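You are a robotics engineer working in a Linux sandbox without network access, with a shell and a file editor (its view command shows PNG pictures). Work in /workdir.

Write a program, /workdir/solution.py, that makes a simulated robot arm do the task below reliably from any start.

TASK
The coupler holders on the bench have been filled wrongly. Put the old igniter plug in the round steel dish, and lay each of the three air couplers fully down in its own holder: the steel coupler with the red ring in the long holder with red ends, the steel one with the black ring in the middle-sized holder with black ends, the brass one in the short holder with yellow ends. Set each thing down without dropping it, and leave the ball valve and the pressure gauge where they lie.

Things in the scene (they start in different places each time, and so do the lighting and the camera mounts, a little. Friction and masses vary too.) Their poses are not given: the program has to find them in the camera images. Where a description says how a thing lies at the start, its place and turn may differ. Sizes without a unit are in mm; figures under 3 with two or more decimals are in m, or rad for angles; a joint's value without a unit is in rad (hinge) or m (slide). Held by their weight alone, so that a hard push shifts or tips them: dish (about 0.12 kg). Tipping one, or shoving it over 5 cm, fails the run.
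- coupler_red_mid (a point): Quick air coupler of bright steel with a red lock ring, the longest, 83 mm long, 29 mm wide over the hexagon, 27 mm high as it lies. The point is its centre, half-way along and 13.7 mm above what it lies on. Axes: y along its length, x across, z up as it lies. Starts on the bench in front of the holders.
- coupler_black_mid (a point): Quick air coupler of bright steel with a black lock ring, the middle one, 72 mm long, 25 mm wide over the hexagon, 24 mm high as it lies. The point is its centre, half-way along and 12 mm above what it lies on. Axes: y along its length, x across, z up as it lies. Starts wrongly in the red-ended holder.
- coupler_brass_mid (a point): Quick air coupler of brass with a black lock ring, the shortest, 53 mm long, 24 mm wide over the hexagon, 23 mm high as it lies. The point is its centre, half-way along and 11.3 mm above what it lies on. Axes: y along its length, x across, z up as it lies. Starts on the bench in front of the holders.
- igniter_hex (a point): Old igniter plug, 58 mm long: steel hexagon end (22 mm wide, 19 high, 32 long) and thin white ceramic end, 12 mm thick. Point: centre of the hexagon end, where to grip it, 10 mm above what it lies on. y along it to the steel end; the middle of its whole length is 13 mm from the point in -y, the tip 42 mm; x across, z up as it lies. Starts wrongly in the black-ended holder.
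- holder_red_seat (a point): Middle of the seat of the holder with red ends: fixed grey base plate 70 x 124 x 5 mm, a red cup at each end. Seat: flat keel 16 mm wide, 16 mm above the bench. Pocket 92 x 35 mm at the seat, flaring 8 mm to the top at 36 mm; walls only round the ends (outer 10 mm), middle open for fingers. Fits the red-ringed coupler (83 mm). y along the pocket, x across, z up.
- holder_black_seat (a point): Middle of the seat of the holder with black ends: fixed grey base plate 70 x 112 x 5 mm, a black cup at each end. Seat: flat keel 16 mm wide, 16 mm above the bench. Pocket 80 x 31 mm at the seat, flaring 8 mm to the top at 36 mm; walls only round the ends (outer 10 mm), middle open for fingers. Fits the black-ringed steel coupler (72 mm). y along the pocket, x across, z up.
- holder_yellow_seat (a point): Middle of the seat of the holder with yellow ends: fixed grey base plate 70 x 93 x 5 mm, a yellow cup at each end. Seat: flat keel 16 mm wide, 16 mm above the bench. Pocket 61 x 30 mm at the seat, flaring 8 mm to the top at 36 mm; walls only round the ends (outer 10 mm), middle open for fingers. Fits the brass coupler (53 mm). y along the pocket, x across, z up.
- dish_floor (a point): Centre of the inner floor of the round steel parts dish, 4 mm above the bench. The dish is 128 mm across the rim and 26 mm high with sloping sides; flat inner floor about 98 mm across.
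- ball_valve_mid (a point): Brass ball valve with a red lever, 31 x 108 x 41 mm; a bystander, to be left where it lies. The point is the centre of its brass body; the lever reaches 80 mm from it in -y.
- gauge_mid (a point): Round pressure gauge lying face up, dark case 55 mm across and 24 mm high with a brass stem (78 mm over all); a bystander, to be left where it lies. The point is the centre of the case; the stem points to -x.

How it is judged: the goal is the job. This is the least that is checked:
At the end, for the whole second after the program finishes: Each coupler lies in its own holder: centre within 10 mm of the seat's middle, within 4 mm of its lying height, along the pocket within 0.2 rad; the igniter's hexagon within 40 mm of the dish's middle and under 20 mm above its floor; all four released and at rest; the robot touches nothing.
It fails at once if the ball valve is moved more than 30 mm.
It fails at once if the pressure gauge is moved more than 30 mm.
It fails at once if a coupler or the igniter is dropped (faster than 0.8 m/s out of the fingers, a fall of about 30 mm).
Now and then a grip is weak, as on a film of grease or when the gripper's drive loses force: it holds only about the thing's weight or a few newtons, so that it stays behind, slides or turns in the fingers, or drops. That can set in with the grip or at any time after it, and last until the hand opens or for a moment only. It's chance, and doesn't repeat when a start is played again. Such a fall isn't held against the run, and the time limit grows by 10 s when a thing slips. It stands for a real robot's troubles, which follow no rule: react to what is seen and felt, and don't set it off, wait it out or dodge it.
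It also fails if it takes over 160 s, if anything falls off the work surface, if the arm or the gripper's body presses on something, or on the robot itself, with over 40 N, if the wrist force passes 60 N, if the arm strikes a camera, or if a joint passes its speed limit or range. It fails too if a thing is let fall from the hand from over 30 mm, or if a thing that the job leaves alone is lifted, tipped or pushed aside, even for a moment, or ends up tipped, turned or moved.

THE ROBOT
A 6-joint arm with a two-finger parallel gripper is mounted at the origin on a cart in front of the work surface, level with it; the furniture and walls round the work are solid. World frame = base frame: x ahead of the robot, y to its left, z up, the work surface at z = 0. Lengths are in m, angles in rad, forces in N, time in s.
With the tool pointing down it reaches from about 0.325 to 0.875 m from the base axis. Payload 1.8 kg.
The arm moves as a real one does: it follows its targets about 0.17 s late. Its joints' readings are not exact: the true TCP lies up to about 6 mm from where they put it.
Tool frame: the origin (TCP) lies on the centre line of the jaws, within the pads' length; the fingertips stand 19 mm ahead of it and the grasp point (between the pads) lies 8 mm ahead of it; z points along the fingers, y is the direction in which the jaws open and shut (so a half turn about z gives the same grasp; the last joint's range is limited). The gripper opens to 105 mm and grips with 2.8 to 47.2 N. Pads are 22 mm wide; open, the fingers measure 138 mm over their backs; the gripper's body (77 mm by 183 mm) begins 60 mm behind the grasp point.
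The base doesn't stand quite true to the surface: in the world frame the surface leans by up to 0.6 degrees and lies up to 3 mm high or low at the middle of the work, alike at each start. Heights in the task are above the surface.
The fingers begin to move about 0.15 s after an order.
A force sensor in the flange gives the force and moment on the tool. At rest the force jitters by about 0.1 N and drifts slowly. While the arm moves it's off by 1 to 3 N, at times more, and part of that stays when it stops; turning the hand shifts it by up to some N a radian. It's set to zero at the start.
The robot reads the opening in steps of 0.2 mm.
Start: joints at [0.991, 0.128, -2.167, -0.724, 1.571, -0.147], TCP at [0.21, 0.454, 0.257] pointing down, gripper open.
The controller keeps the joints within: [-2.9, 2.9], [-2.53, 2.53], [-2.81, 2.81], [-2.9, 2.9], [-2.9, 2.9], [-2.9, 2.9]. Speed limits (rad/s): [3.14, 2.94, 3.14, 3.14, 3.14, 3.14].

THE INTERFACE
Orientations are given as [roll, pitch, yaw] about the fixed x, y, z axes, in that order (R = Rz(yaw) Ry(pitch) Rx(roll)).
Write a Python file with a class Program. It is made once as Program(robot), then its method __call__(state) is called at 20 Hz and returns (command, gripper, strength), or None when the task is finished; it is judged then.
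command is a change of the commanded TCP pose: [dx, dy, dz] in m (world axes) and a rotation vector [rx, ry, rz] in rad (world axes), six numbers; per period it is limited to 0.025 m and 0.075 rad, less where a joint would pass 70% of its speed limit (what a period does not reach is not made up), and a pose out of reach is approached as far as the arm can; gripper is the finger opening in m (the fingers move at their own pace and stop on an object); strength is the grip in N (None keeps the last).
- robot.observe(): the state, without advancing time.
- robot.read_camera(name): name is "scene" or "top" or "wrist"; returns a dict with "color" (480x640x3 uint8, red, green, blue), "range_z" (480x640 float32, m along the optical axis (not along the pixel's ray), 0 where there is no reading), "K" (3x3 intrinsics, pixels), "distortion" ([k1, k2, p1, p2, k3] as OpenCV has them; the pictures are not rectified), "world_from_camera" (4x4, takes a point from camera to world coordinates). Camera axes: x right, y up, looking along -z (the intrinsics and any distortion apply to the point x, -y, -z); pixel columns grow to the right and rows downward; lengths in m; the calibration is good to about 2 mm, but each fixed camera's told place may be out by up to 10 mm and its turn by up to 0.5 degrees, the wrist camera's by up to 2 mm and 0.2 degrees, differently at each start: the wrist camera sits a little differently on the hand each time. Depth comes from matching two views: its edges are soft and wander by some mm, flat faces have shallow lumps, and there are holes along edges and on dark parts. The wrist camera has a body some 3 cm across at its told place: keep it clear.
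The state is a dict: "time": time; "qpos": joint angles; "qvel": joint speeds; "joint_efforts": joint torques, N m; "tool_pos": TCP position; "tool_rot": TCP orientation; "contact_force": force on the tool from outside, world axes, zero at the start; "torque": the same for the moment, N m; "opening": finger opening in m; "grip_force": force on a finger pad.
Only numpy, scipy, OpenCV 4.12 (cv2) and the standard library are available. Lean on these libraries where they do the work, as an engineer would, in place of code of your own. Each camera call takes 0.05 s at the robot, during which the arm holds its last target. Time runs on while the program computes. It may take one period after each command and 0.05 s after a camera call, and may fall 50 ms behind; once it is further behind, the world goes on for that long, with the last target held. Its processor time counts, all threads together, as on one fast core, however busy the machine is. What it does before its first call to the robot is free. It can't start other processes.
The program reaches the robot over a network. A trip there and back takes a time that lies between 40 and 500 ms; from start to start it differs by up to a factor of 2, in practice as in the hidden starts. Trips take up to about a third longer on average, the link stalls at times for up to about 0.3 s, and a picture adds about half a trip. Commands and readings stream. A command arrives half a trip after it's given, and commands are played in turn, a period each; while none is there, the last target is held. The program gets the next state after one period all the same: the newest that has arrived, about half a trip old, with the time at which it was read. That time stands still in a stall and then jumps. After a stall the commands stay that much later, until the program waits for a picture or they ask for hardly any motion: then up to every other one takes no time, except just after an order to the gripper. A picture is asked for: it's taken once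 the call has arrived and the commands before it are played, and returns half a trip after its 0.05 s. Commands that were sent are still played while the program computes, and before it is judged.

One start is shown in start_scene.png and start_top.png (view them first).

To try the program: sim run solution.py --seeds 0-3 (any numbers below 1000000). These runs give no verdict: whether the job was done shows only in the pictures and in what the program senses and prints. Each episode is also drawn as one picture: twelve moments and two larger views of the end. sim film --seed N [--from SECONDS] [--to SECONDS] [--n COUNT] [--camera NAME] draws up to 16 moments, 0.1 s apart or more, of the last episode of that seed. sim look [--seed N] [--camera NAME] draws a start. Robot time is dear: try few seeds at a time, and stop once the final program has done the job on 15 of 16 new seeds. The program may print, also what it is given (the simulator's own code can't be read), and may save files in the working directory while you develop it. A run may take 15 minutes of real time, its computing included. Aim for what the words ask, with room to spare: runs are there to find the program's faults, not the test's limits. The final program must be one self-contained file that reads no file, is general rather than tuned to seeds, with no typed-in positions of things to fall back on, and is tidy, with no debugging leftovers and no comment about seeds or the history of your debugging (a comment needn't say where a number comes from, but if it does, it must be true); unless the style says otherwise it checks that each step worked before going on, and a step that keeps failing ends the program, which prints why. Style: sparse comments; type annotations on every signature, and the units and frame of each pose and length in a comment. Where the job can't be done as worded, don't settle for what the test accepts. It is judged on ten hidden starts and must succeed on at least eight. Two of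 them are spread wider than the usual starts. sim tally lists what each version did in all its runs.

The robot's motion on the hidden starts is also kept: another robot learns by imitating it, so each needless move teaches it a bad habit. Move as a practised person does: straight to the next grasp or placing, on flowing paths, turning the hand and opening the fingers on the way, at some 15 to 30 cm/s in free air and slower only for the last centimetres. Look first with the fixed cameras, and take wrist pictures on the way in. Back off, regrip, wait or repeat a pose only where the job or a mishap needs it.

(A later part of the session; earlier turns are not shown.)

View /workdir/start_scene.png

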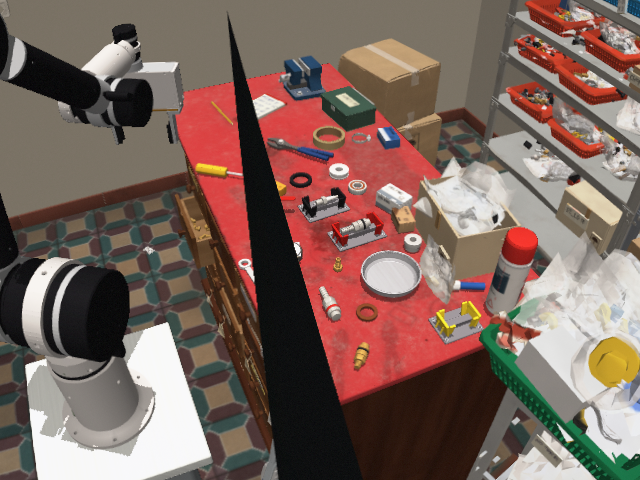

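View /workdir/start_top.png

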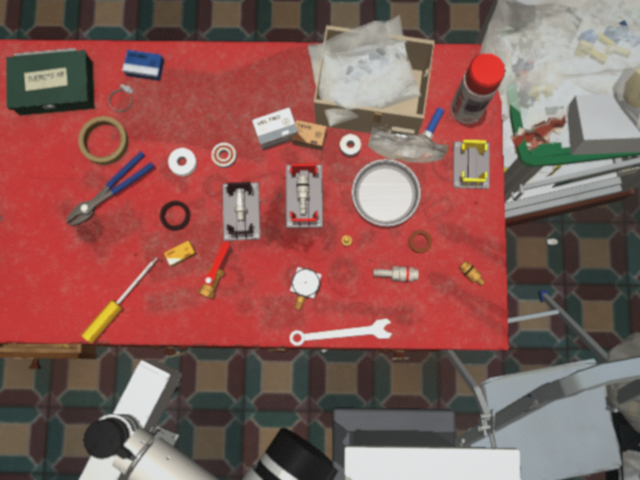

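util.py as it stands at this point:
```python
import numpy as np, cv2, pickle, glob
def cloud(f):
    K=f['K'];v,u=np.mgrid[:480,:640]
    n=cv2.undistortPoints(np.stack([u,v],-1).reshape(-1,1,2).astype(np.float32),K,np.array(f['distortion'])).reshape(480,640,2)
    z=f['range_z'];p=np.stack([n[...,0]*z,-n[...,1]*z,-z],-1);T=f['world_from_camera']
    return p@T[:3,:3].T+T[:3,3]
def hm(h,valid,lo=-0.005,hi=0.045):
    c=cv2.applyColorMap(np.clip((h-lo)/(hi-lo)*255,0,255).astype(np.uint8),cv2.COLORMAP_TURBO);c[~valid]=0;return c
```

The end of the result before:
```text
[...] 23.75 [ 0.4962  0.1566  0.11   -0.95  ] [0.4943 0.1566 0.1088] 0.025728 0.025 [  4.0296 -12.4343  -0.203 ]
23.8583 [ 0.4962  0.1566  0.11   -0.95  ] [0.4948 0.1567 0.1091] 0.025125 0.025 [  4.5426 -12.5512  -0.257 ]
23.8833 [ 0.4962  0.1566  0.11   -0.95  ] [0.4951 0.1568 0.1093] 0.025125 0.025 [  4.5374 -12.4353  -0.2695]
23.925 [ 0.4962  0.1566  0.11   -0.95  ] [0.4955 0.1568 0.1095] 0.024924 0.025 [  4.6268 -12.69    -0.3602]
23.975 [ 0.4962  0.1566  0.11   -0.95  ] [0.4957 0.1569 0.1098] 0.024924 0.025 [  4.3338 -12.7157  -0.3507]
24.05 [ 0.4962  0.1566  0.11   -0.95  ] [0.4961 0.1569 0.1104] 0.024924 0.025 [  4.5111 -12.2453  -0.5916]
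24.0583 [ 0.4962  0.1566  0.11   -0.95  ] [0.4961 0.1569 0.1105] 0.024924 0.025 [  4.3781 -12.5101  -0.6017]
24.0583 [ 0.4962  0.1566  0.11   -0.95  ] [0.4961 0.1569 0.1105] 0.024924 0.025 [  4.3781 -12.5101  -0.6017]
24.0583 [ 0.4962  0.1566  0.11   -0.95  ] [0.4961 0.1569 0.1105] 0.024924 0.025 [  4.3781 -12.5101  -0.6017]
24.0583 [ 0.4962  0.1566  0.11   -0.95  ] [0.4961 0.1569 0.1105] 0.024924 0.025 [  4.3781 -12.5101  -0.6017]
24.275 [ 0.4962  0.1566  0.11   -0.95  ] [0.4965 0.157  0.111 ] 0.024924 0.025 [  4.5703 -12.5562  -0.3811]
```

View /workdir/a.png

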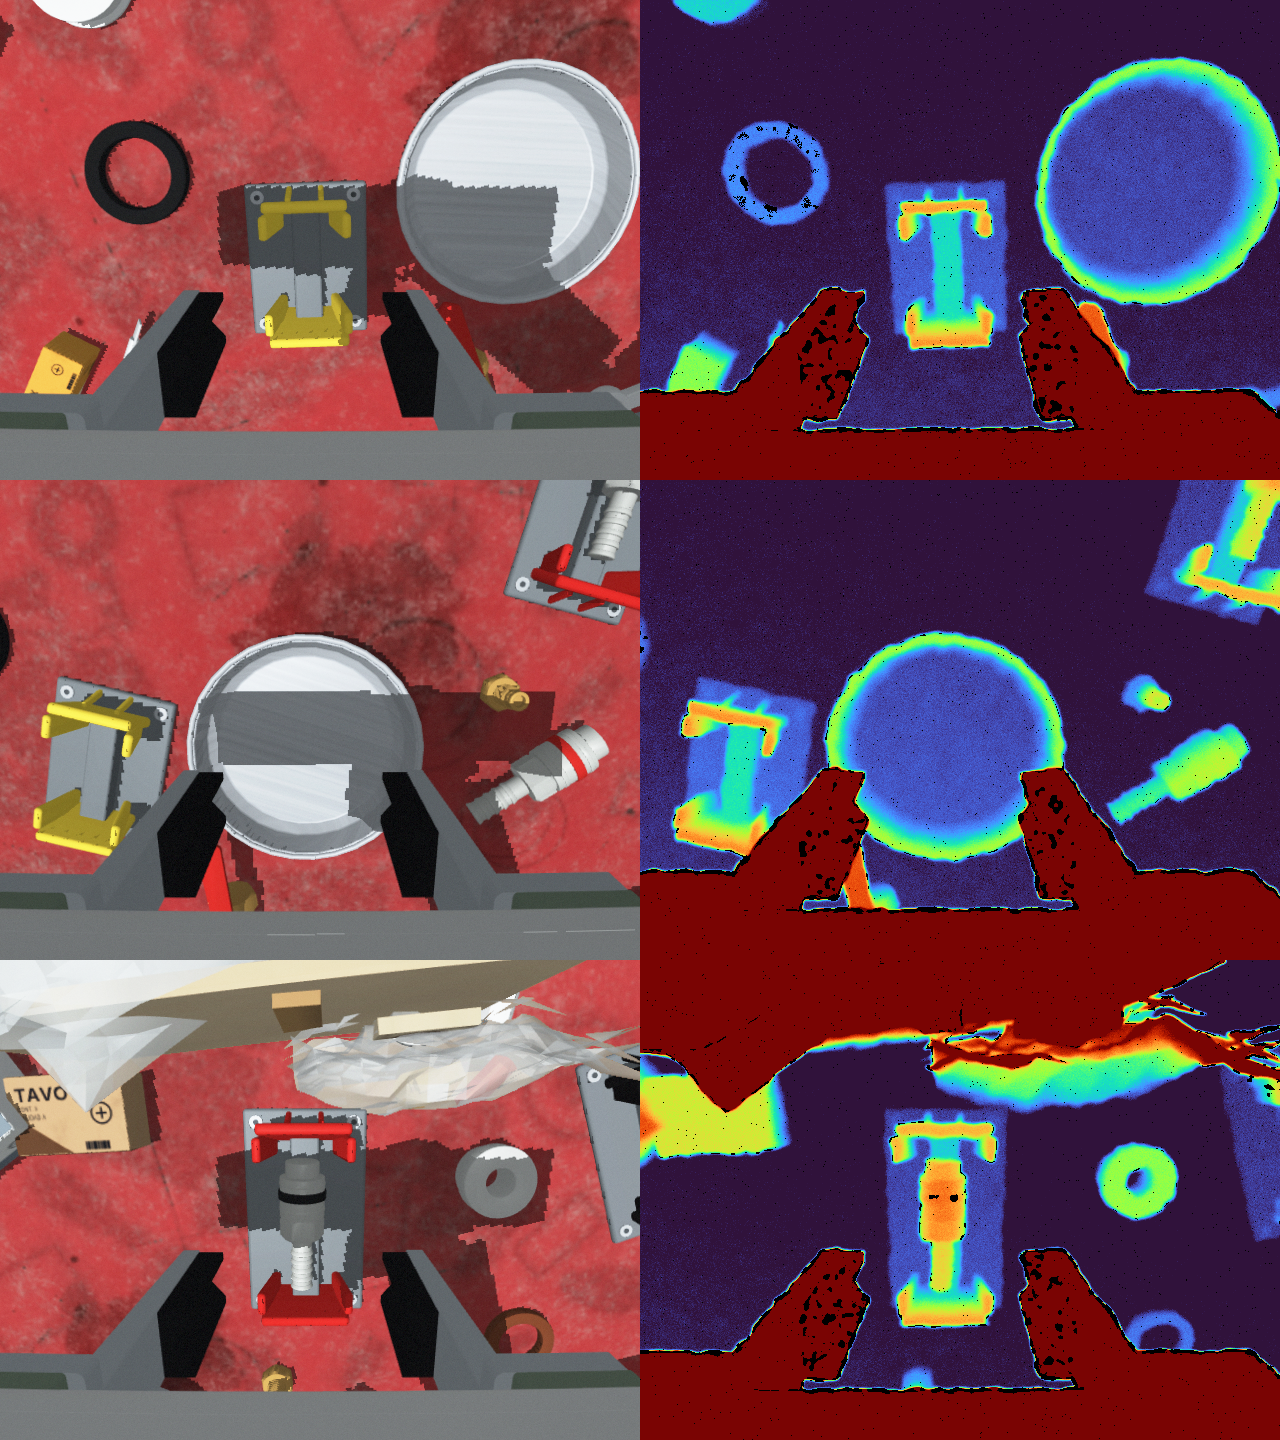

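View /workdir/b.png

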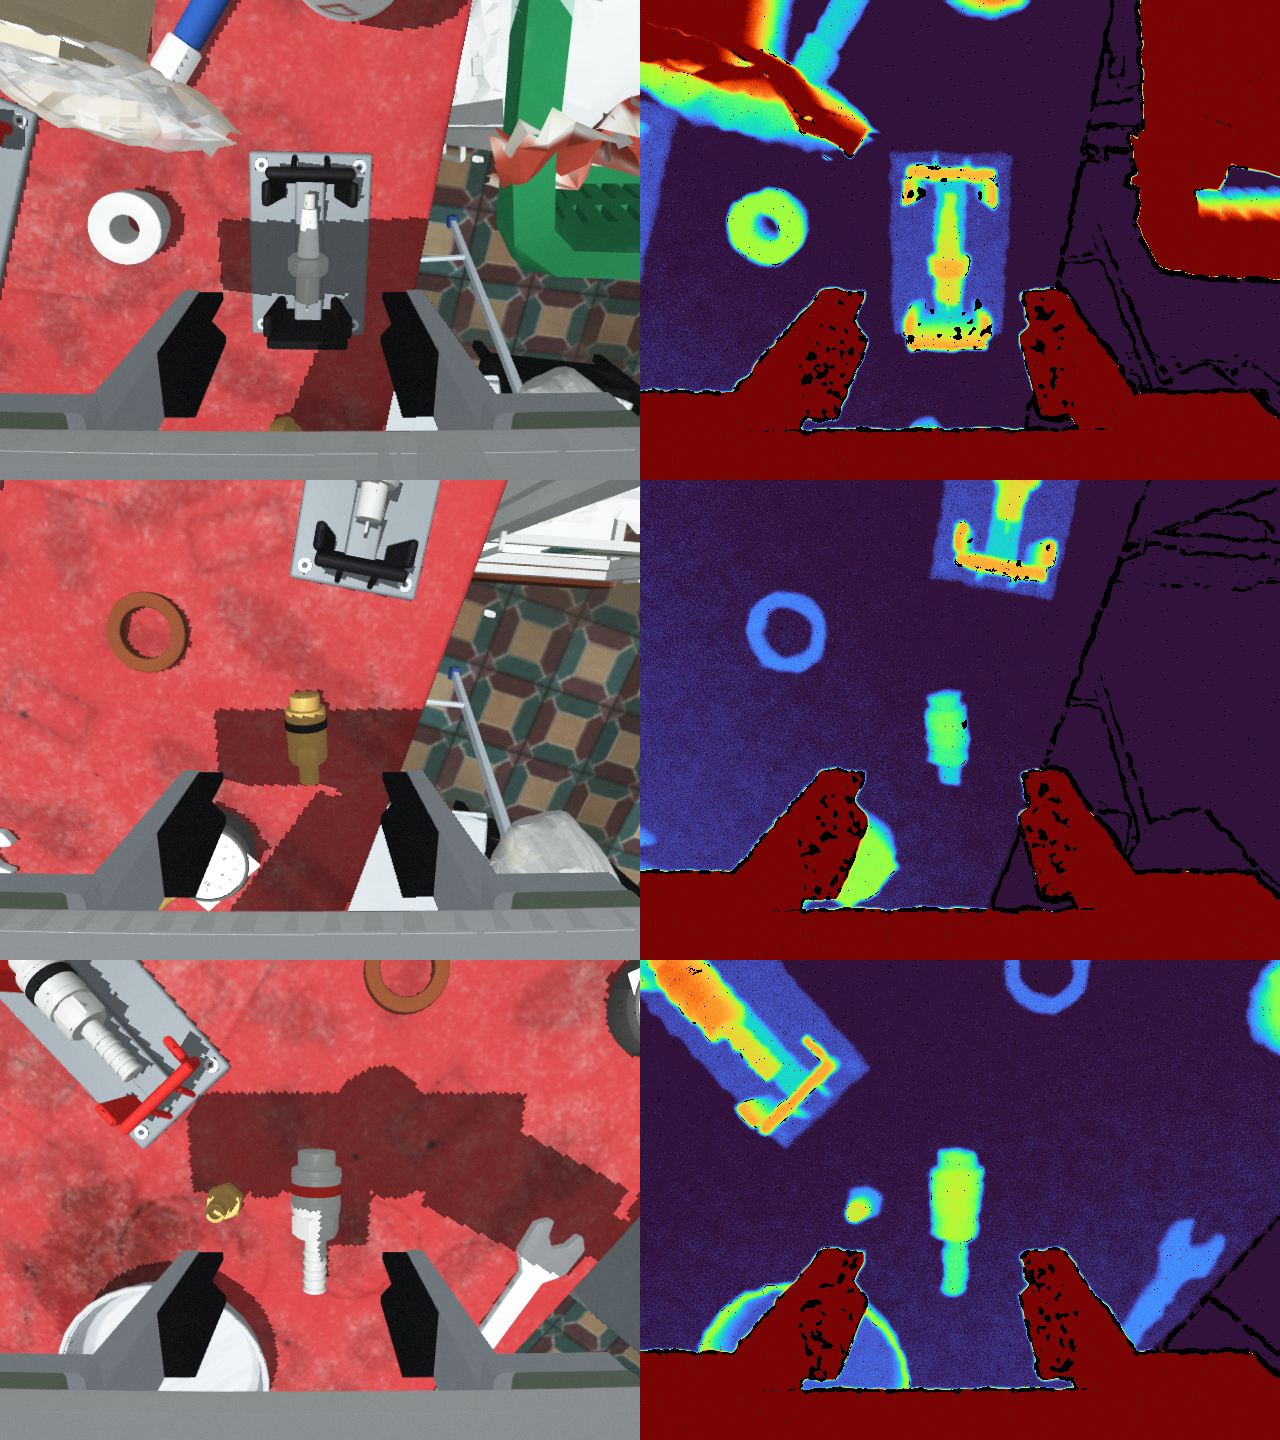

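```bash
cd /workdir; cat > meas.py <<'E'
from util import *
from scipy.spatial.transform import Rotation as R
from scipy.interpolate import griddata
np.set_printoptions(precision=4,suppress=True,linewidth=200)
log,pics=pickle.load(open('data/survey.pkl','rb'))
tiles=[]
for n,f,st,p in pics:
    P=cloud(f);ok=f['range_z']>0;c=f['color'].astype(int)
    red=ok&(c[...,0]>1.6*c[...,1])&(abs(P[...,2])<0.012)
    Q=P[red]-[p[0],p[1],0];A=np.c_[Q[:,:2],np.ones(len(Q))];k=np.ones(len(Q),bool)
    for i in range(4):
        w=np.linalg.lstsq(A[k],Q[k,2],rcond=None)[0];k=abs(A@w-Q[:,2])<0.002
    print(n,p[:2],w,np.std((A@w-Q[:,2])[k]))
    if n in('y','r_low','k_low','cb_low','cr_low'):
        Q=P[ok]-[p[0],p[1],0];Q[:,2]-=Q[:,:2]@w[:2]+w[2];Q=Q@R.from_euler('z',p[3]).as_matrix();C=f['color'][ok][:,::-1]
        m=(abs(Q[:,0])<.07)&(abs(Q[:,1])<.045)&(Q[:,2]<.043);Q=Q[m];C=C[m];o=np.argsort(Q[:,2]);Q=Q[o];C=C[o]
        H=hm(Q[:,2:3],np.ones((len(Q),1),bool))[:,0]
        a=np.zeros((3,360,560,3),np.uint8)
        for q,cc,h in zip(Q,C,H):
            u,v=int((q[0]+.07)*4000),int((.045-q[1])*4000)
            cv2.circle(a[0],(u,v),1,cc.tolist(),-1);cv2.circle(a[1],(u,v),1,h.tolist(),-1)
            if abs(q[1])<.008: cv2.circle(a[2],(u,int(320-q[2]*4000)),0,(255,255,255),-1)
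        a[:,::40]//=2;a[:,:,::40]//=2;a[:,::40]+=60;a[:,:,::40]+=60
        tiles.append(np.hstack(a))
    if n in ('closed','cr','y'):
        Rt=R.from_euler('xyz',st['tool_rot']).as_matrix();T=f['world_from_camera']
        Q=(P[ok]-st['tool_pos'])@Rt
        print('cam in tool',(T[:3,3]-st['tool_pos'])@Rt)
        if n=='y': continue
        for z in np.arange(.02,-.07,-.005):
            m=(abs(Q[:,2]-z)<.001)
            for sg in(1,-1):
                q=Q[m&(Q[:,1]*sg>0)]
                if len(q)>10: print(round(z,3),np.percentile(q[:,0],[2,98]),np.percentile(q[:,1],[2,98]),end=' | ')
            print()
cv2.imwrite('a.png',np.vstack(tiles))
cv2.imwrite('b.png',np.vstack([np.hstack([f['color'][...,::-1],hm(cloud(f)[...,2],f['range_z']>0)]) for n,f,_,_ in pics if n in('cr_moving','closed','r_low')]))
E
python3 meas.py
```

View /workdir/a.png

View /workdir/b.png

View /workdir/pics/film_3_0.png

```text
y_moving [0.5022 0.4096] [-0.0108  0.0046 -0.0049] 0.000697042361089244
y [0.5022 0.4096] [-0.0107  0.0047 -0.0049] 0.0006960718264730414
cam in tool [ 0.0709  0.0064 -0.1343]
d_moving [0.517  0.2909] [-0.0119  0.0052 -0.0049] 0.0006928101693960542
d [0.517  0.2909] [-0.0119  0.0051 -0.0048] 0.0006961209660682518
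r_moving [0.6487 0.1317] [-0.0108  0.0071 -0.0062] 0.0006835047274262267
r [0.6487 0.1317] [-0.0107  0.0071 -0.0061] 0.0006844530621936171
r_low [0.6487 0.1317] [-0.0105  0.0072 -0.0062] 0.0006661468241906495
k_moving [ 0.641 -0.073] [-0.0111  0.0082 -0.0065] 0.000696771367088384
k [ 0.641 -0.073] [-0.0111  0.008  -0.0065] 0.0006924260547877041
k_low [ 0.641 -0.073] [-0.0111  0.008  -0.0066] 0.0006788226400742264
cb_moving [ 0.5021 -0.0796] [-0.0114  0.0078 -0.005 ] 0.0006880177650609314
cb [ 0.5021 -0.0796] [-0.0114  0.0079 -0.0051] 0.0006901471945912176
cb_low [ 0.5021 -0.0796] [-0.0114  0.008  -0.0052] 0.0006614632694228075
cr_moving [0.4962 0.1566] [-0.0082  0.0072 -0.0045] 0.0006914769499032299
cr [0.4962 0.1566] [-0.0081  0.0071 -0.0046] 0.0006876642705235443
cam in tool [ 0.071   0.0064 -0.1344]
0.02 [-0.0432  0.0095] [0.0325 0.0555] | 0.02 [-0.0202  0.0095] [-0.0551 -0.0305] | 
0.015 [-0.0135  0.0111] [0.031  0.0483] | 0.015 [-0.0345  0.011 ] [-0.0567 -0.0294] | 
0.01 [-0.027   0.0114] [0.0311 0.0525] | 0.01 [-0.0139  0.0114] [-0.0465 -0.0292] | 
0.005 [-0.0277  0.0111] [0.0309 0.0507] | 0.005 [-0.0344  0.0113] [-0.0494 -0.029 ] | 
-0.0 [-0.0192  0.0114] [0.0312 0.0487] | -0.0 [-0.0255  0.0113] [-0.0551 -0.029 ] | 
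-0.005 [-0.0125  0.0112] [0.0309 0.0485] | -0.005 [-0.012  0.011] [-0.0443 -0.029 ] | 
-0.01 [-0.0224  0.0111] [0.0307 0.0467] | -0.01 [-0.0153  0.0111] [-0.0508 -0.0287] | 
-0.015 [-0.0186  0.0114] [0.0304 0.0504] | -0.015 [-0.0195  0.0115] [-0.0489 -0.0288] | 
-0.02 [-0.011   0.0111] [0.0306 0.0717] | -0.02 [-0.0157  0.0112] [-0.0552 -0.0289] | 
-0.025 [-0.0114  0.0116] [0.0306 0.0476] | -0.025 [-0.0115  0.0113] [-0.0548 -0.0288] | 
-0.03 [-0.0094  0.0116] [0.0383 0.0608] | -0.03 [-0.0081  0.0112] [-0.0467 -0.0369] | 
-0.035 [-0.0089  0.0114] [0.0273 0.0483] | -0.035 [-0.0074  0.0116] [-0.0507 -0.0374] | 
-0.04 [-0.0044  0.0115] [0.0348 0.0481] | -0.04 [-0.0036  0.0116] [-0.0454 -0.0368] | 
-0.045 [0.0003 0.0117] [0.0386 0.0623] | -0.045 [-0.0001  0.0115] [-0.0486 -0.0371] | 
-0.05 [0.0032 0.0129] [0.0029 0.069 ] | -0.05 [0.0029 0.0125] [-0.0542 -0.0304] | 
-0.055 [0.0071 0.0165] [0.0151 0.0726] | -0.055 [0.0067 0.0162] [-0.0558 -0.0265] | 
-0.06 [0.0113 0.0194] [0.0329 0.0644] | -0.06 [0.0111 0.0193] [-0.0562 -0.0335] | 
-0.065 [0.015  0.0196] [0.0154 0.064 ] | -0.065 [0.0146 0.0196] [-0.0533 -0.0145] | 
cr_low [0.4962 0.1566] [-0.0081  0.0072 -0.0047] 0.0006541441989543014
closed [0.4962 0.1566] [-0.0081  0.0071 -0.0046] 0.0006912241721008658
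cam in tool [ 0.0709  0.0064 -0.1343]
0.02 [-0.0353  0.0088] [0.0132 0.0406] | 0.02 [-0.0325  0.0087] [-0.0715 -0.0127] | 
0.015 [-0.03    0.0105] [0.0133 0.0315] | 0.015 [-0.0312  0.0109] [-0.0412 -0.0124] | 
0.01 [-0.0285  0.011 ] [0.0135 0.0533] | 0.01 [-0.021   0.0111] [-0.041  -0.0124] | 
0.005 [-0.0218  0.0113] [0.0133 0.0295] | 0.005 [-0.0217  0.0113] [-0.0285 -0.0124] | 
-0.0 [-0.0171  0.0116] [0.0133 0.0312] | -0.0 [-0.022   0.0112] [-0.0347 -0.0118] | 
-0.005 [-0.0176  0.0115] [0.0134 0.0303] | -0.005 [-0.0103  0.011 ] [-0.0343 -0.0119] | 
-0.01 [-0.0236  0.0114] [0.0132 0.0285] | -0.01 [-0.018   0.0111] [-0.027  -0.0117] | 
-0.015 [-0.0123  0.0112] [0.0137 0.0295] | -0.015 [-0.0171  0.0112] [-0.0303 -0.0119] | 
-0.02 [-0.0164  0.0111] [0.0132 0.0399] | -0.02 [-0.0162  0.0112] [-0.0492 -0.0117] | 
-0.025 [-0.0118  0.0114] [0.0132 0.0337] | -0.025 [-0.012   0.0115] [-0.0294 -0.0117] | 
-0.03 [-0.0093  0.0116] [0.0214 0.0441] | -0.03 [-0.0118  0.0115] [-0.0307 -0.0196] | 
-0.035 [-0.0084  0.0116] [0.0216 0.0757] | -0.035 [-0.0076  0.0113] [-0.0587 -0.0196] | 
-0.04 [-0.0032  0.0117] [0.0219 0.0409] | -0.04 [-0.0039  0.0115] [-0.0518 -0.0196] | 
-0.045 [-0.0001  0.0118] [0.0218 0.0481] | -0.045 [-0.0002  0.0113] [-0.0447 -0.0194] | 
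-0.05 [0.0028 0.0133] [0.0045 0.0489] | -0.05 [0.003 0.013] [-0.0596 -0.0031] | 
-0.055 [0.0067 0.0168] [0.0031 0.0556] | -0.055 [0.0069 0.0162] [-0.0502 -0.0115] | 
-0.06 [0.0114 0.0192] [0.0218 0.0515] | -0.06 [0.0112 0.0192] [-0.0465 -0.0189] | 
-0.065 [0.015  0.0197] [0.0139 0.0478] | -0.065 [0.0151 0.0195] [-0.0454 -0.0199] |
```

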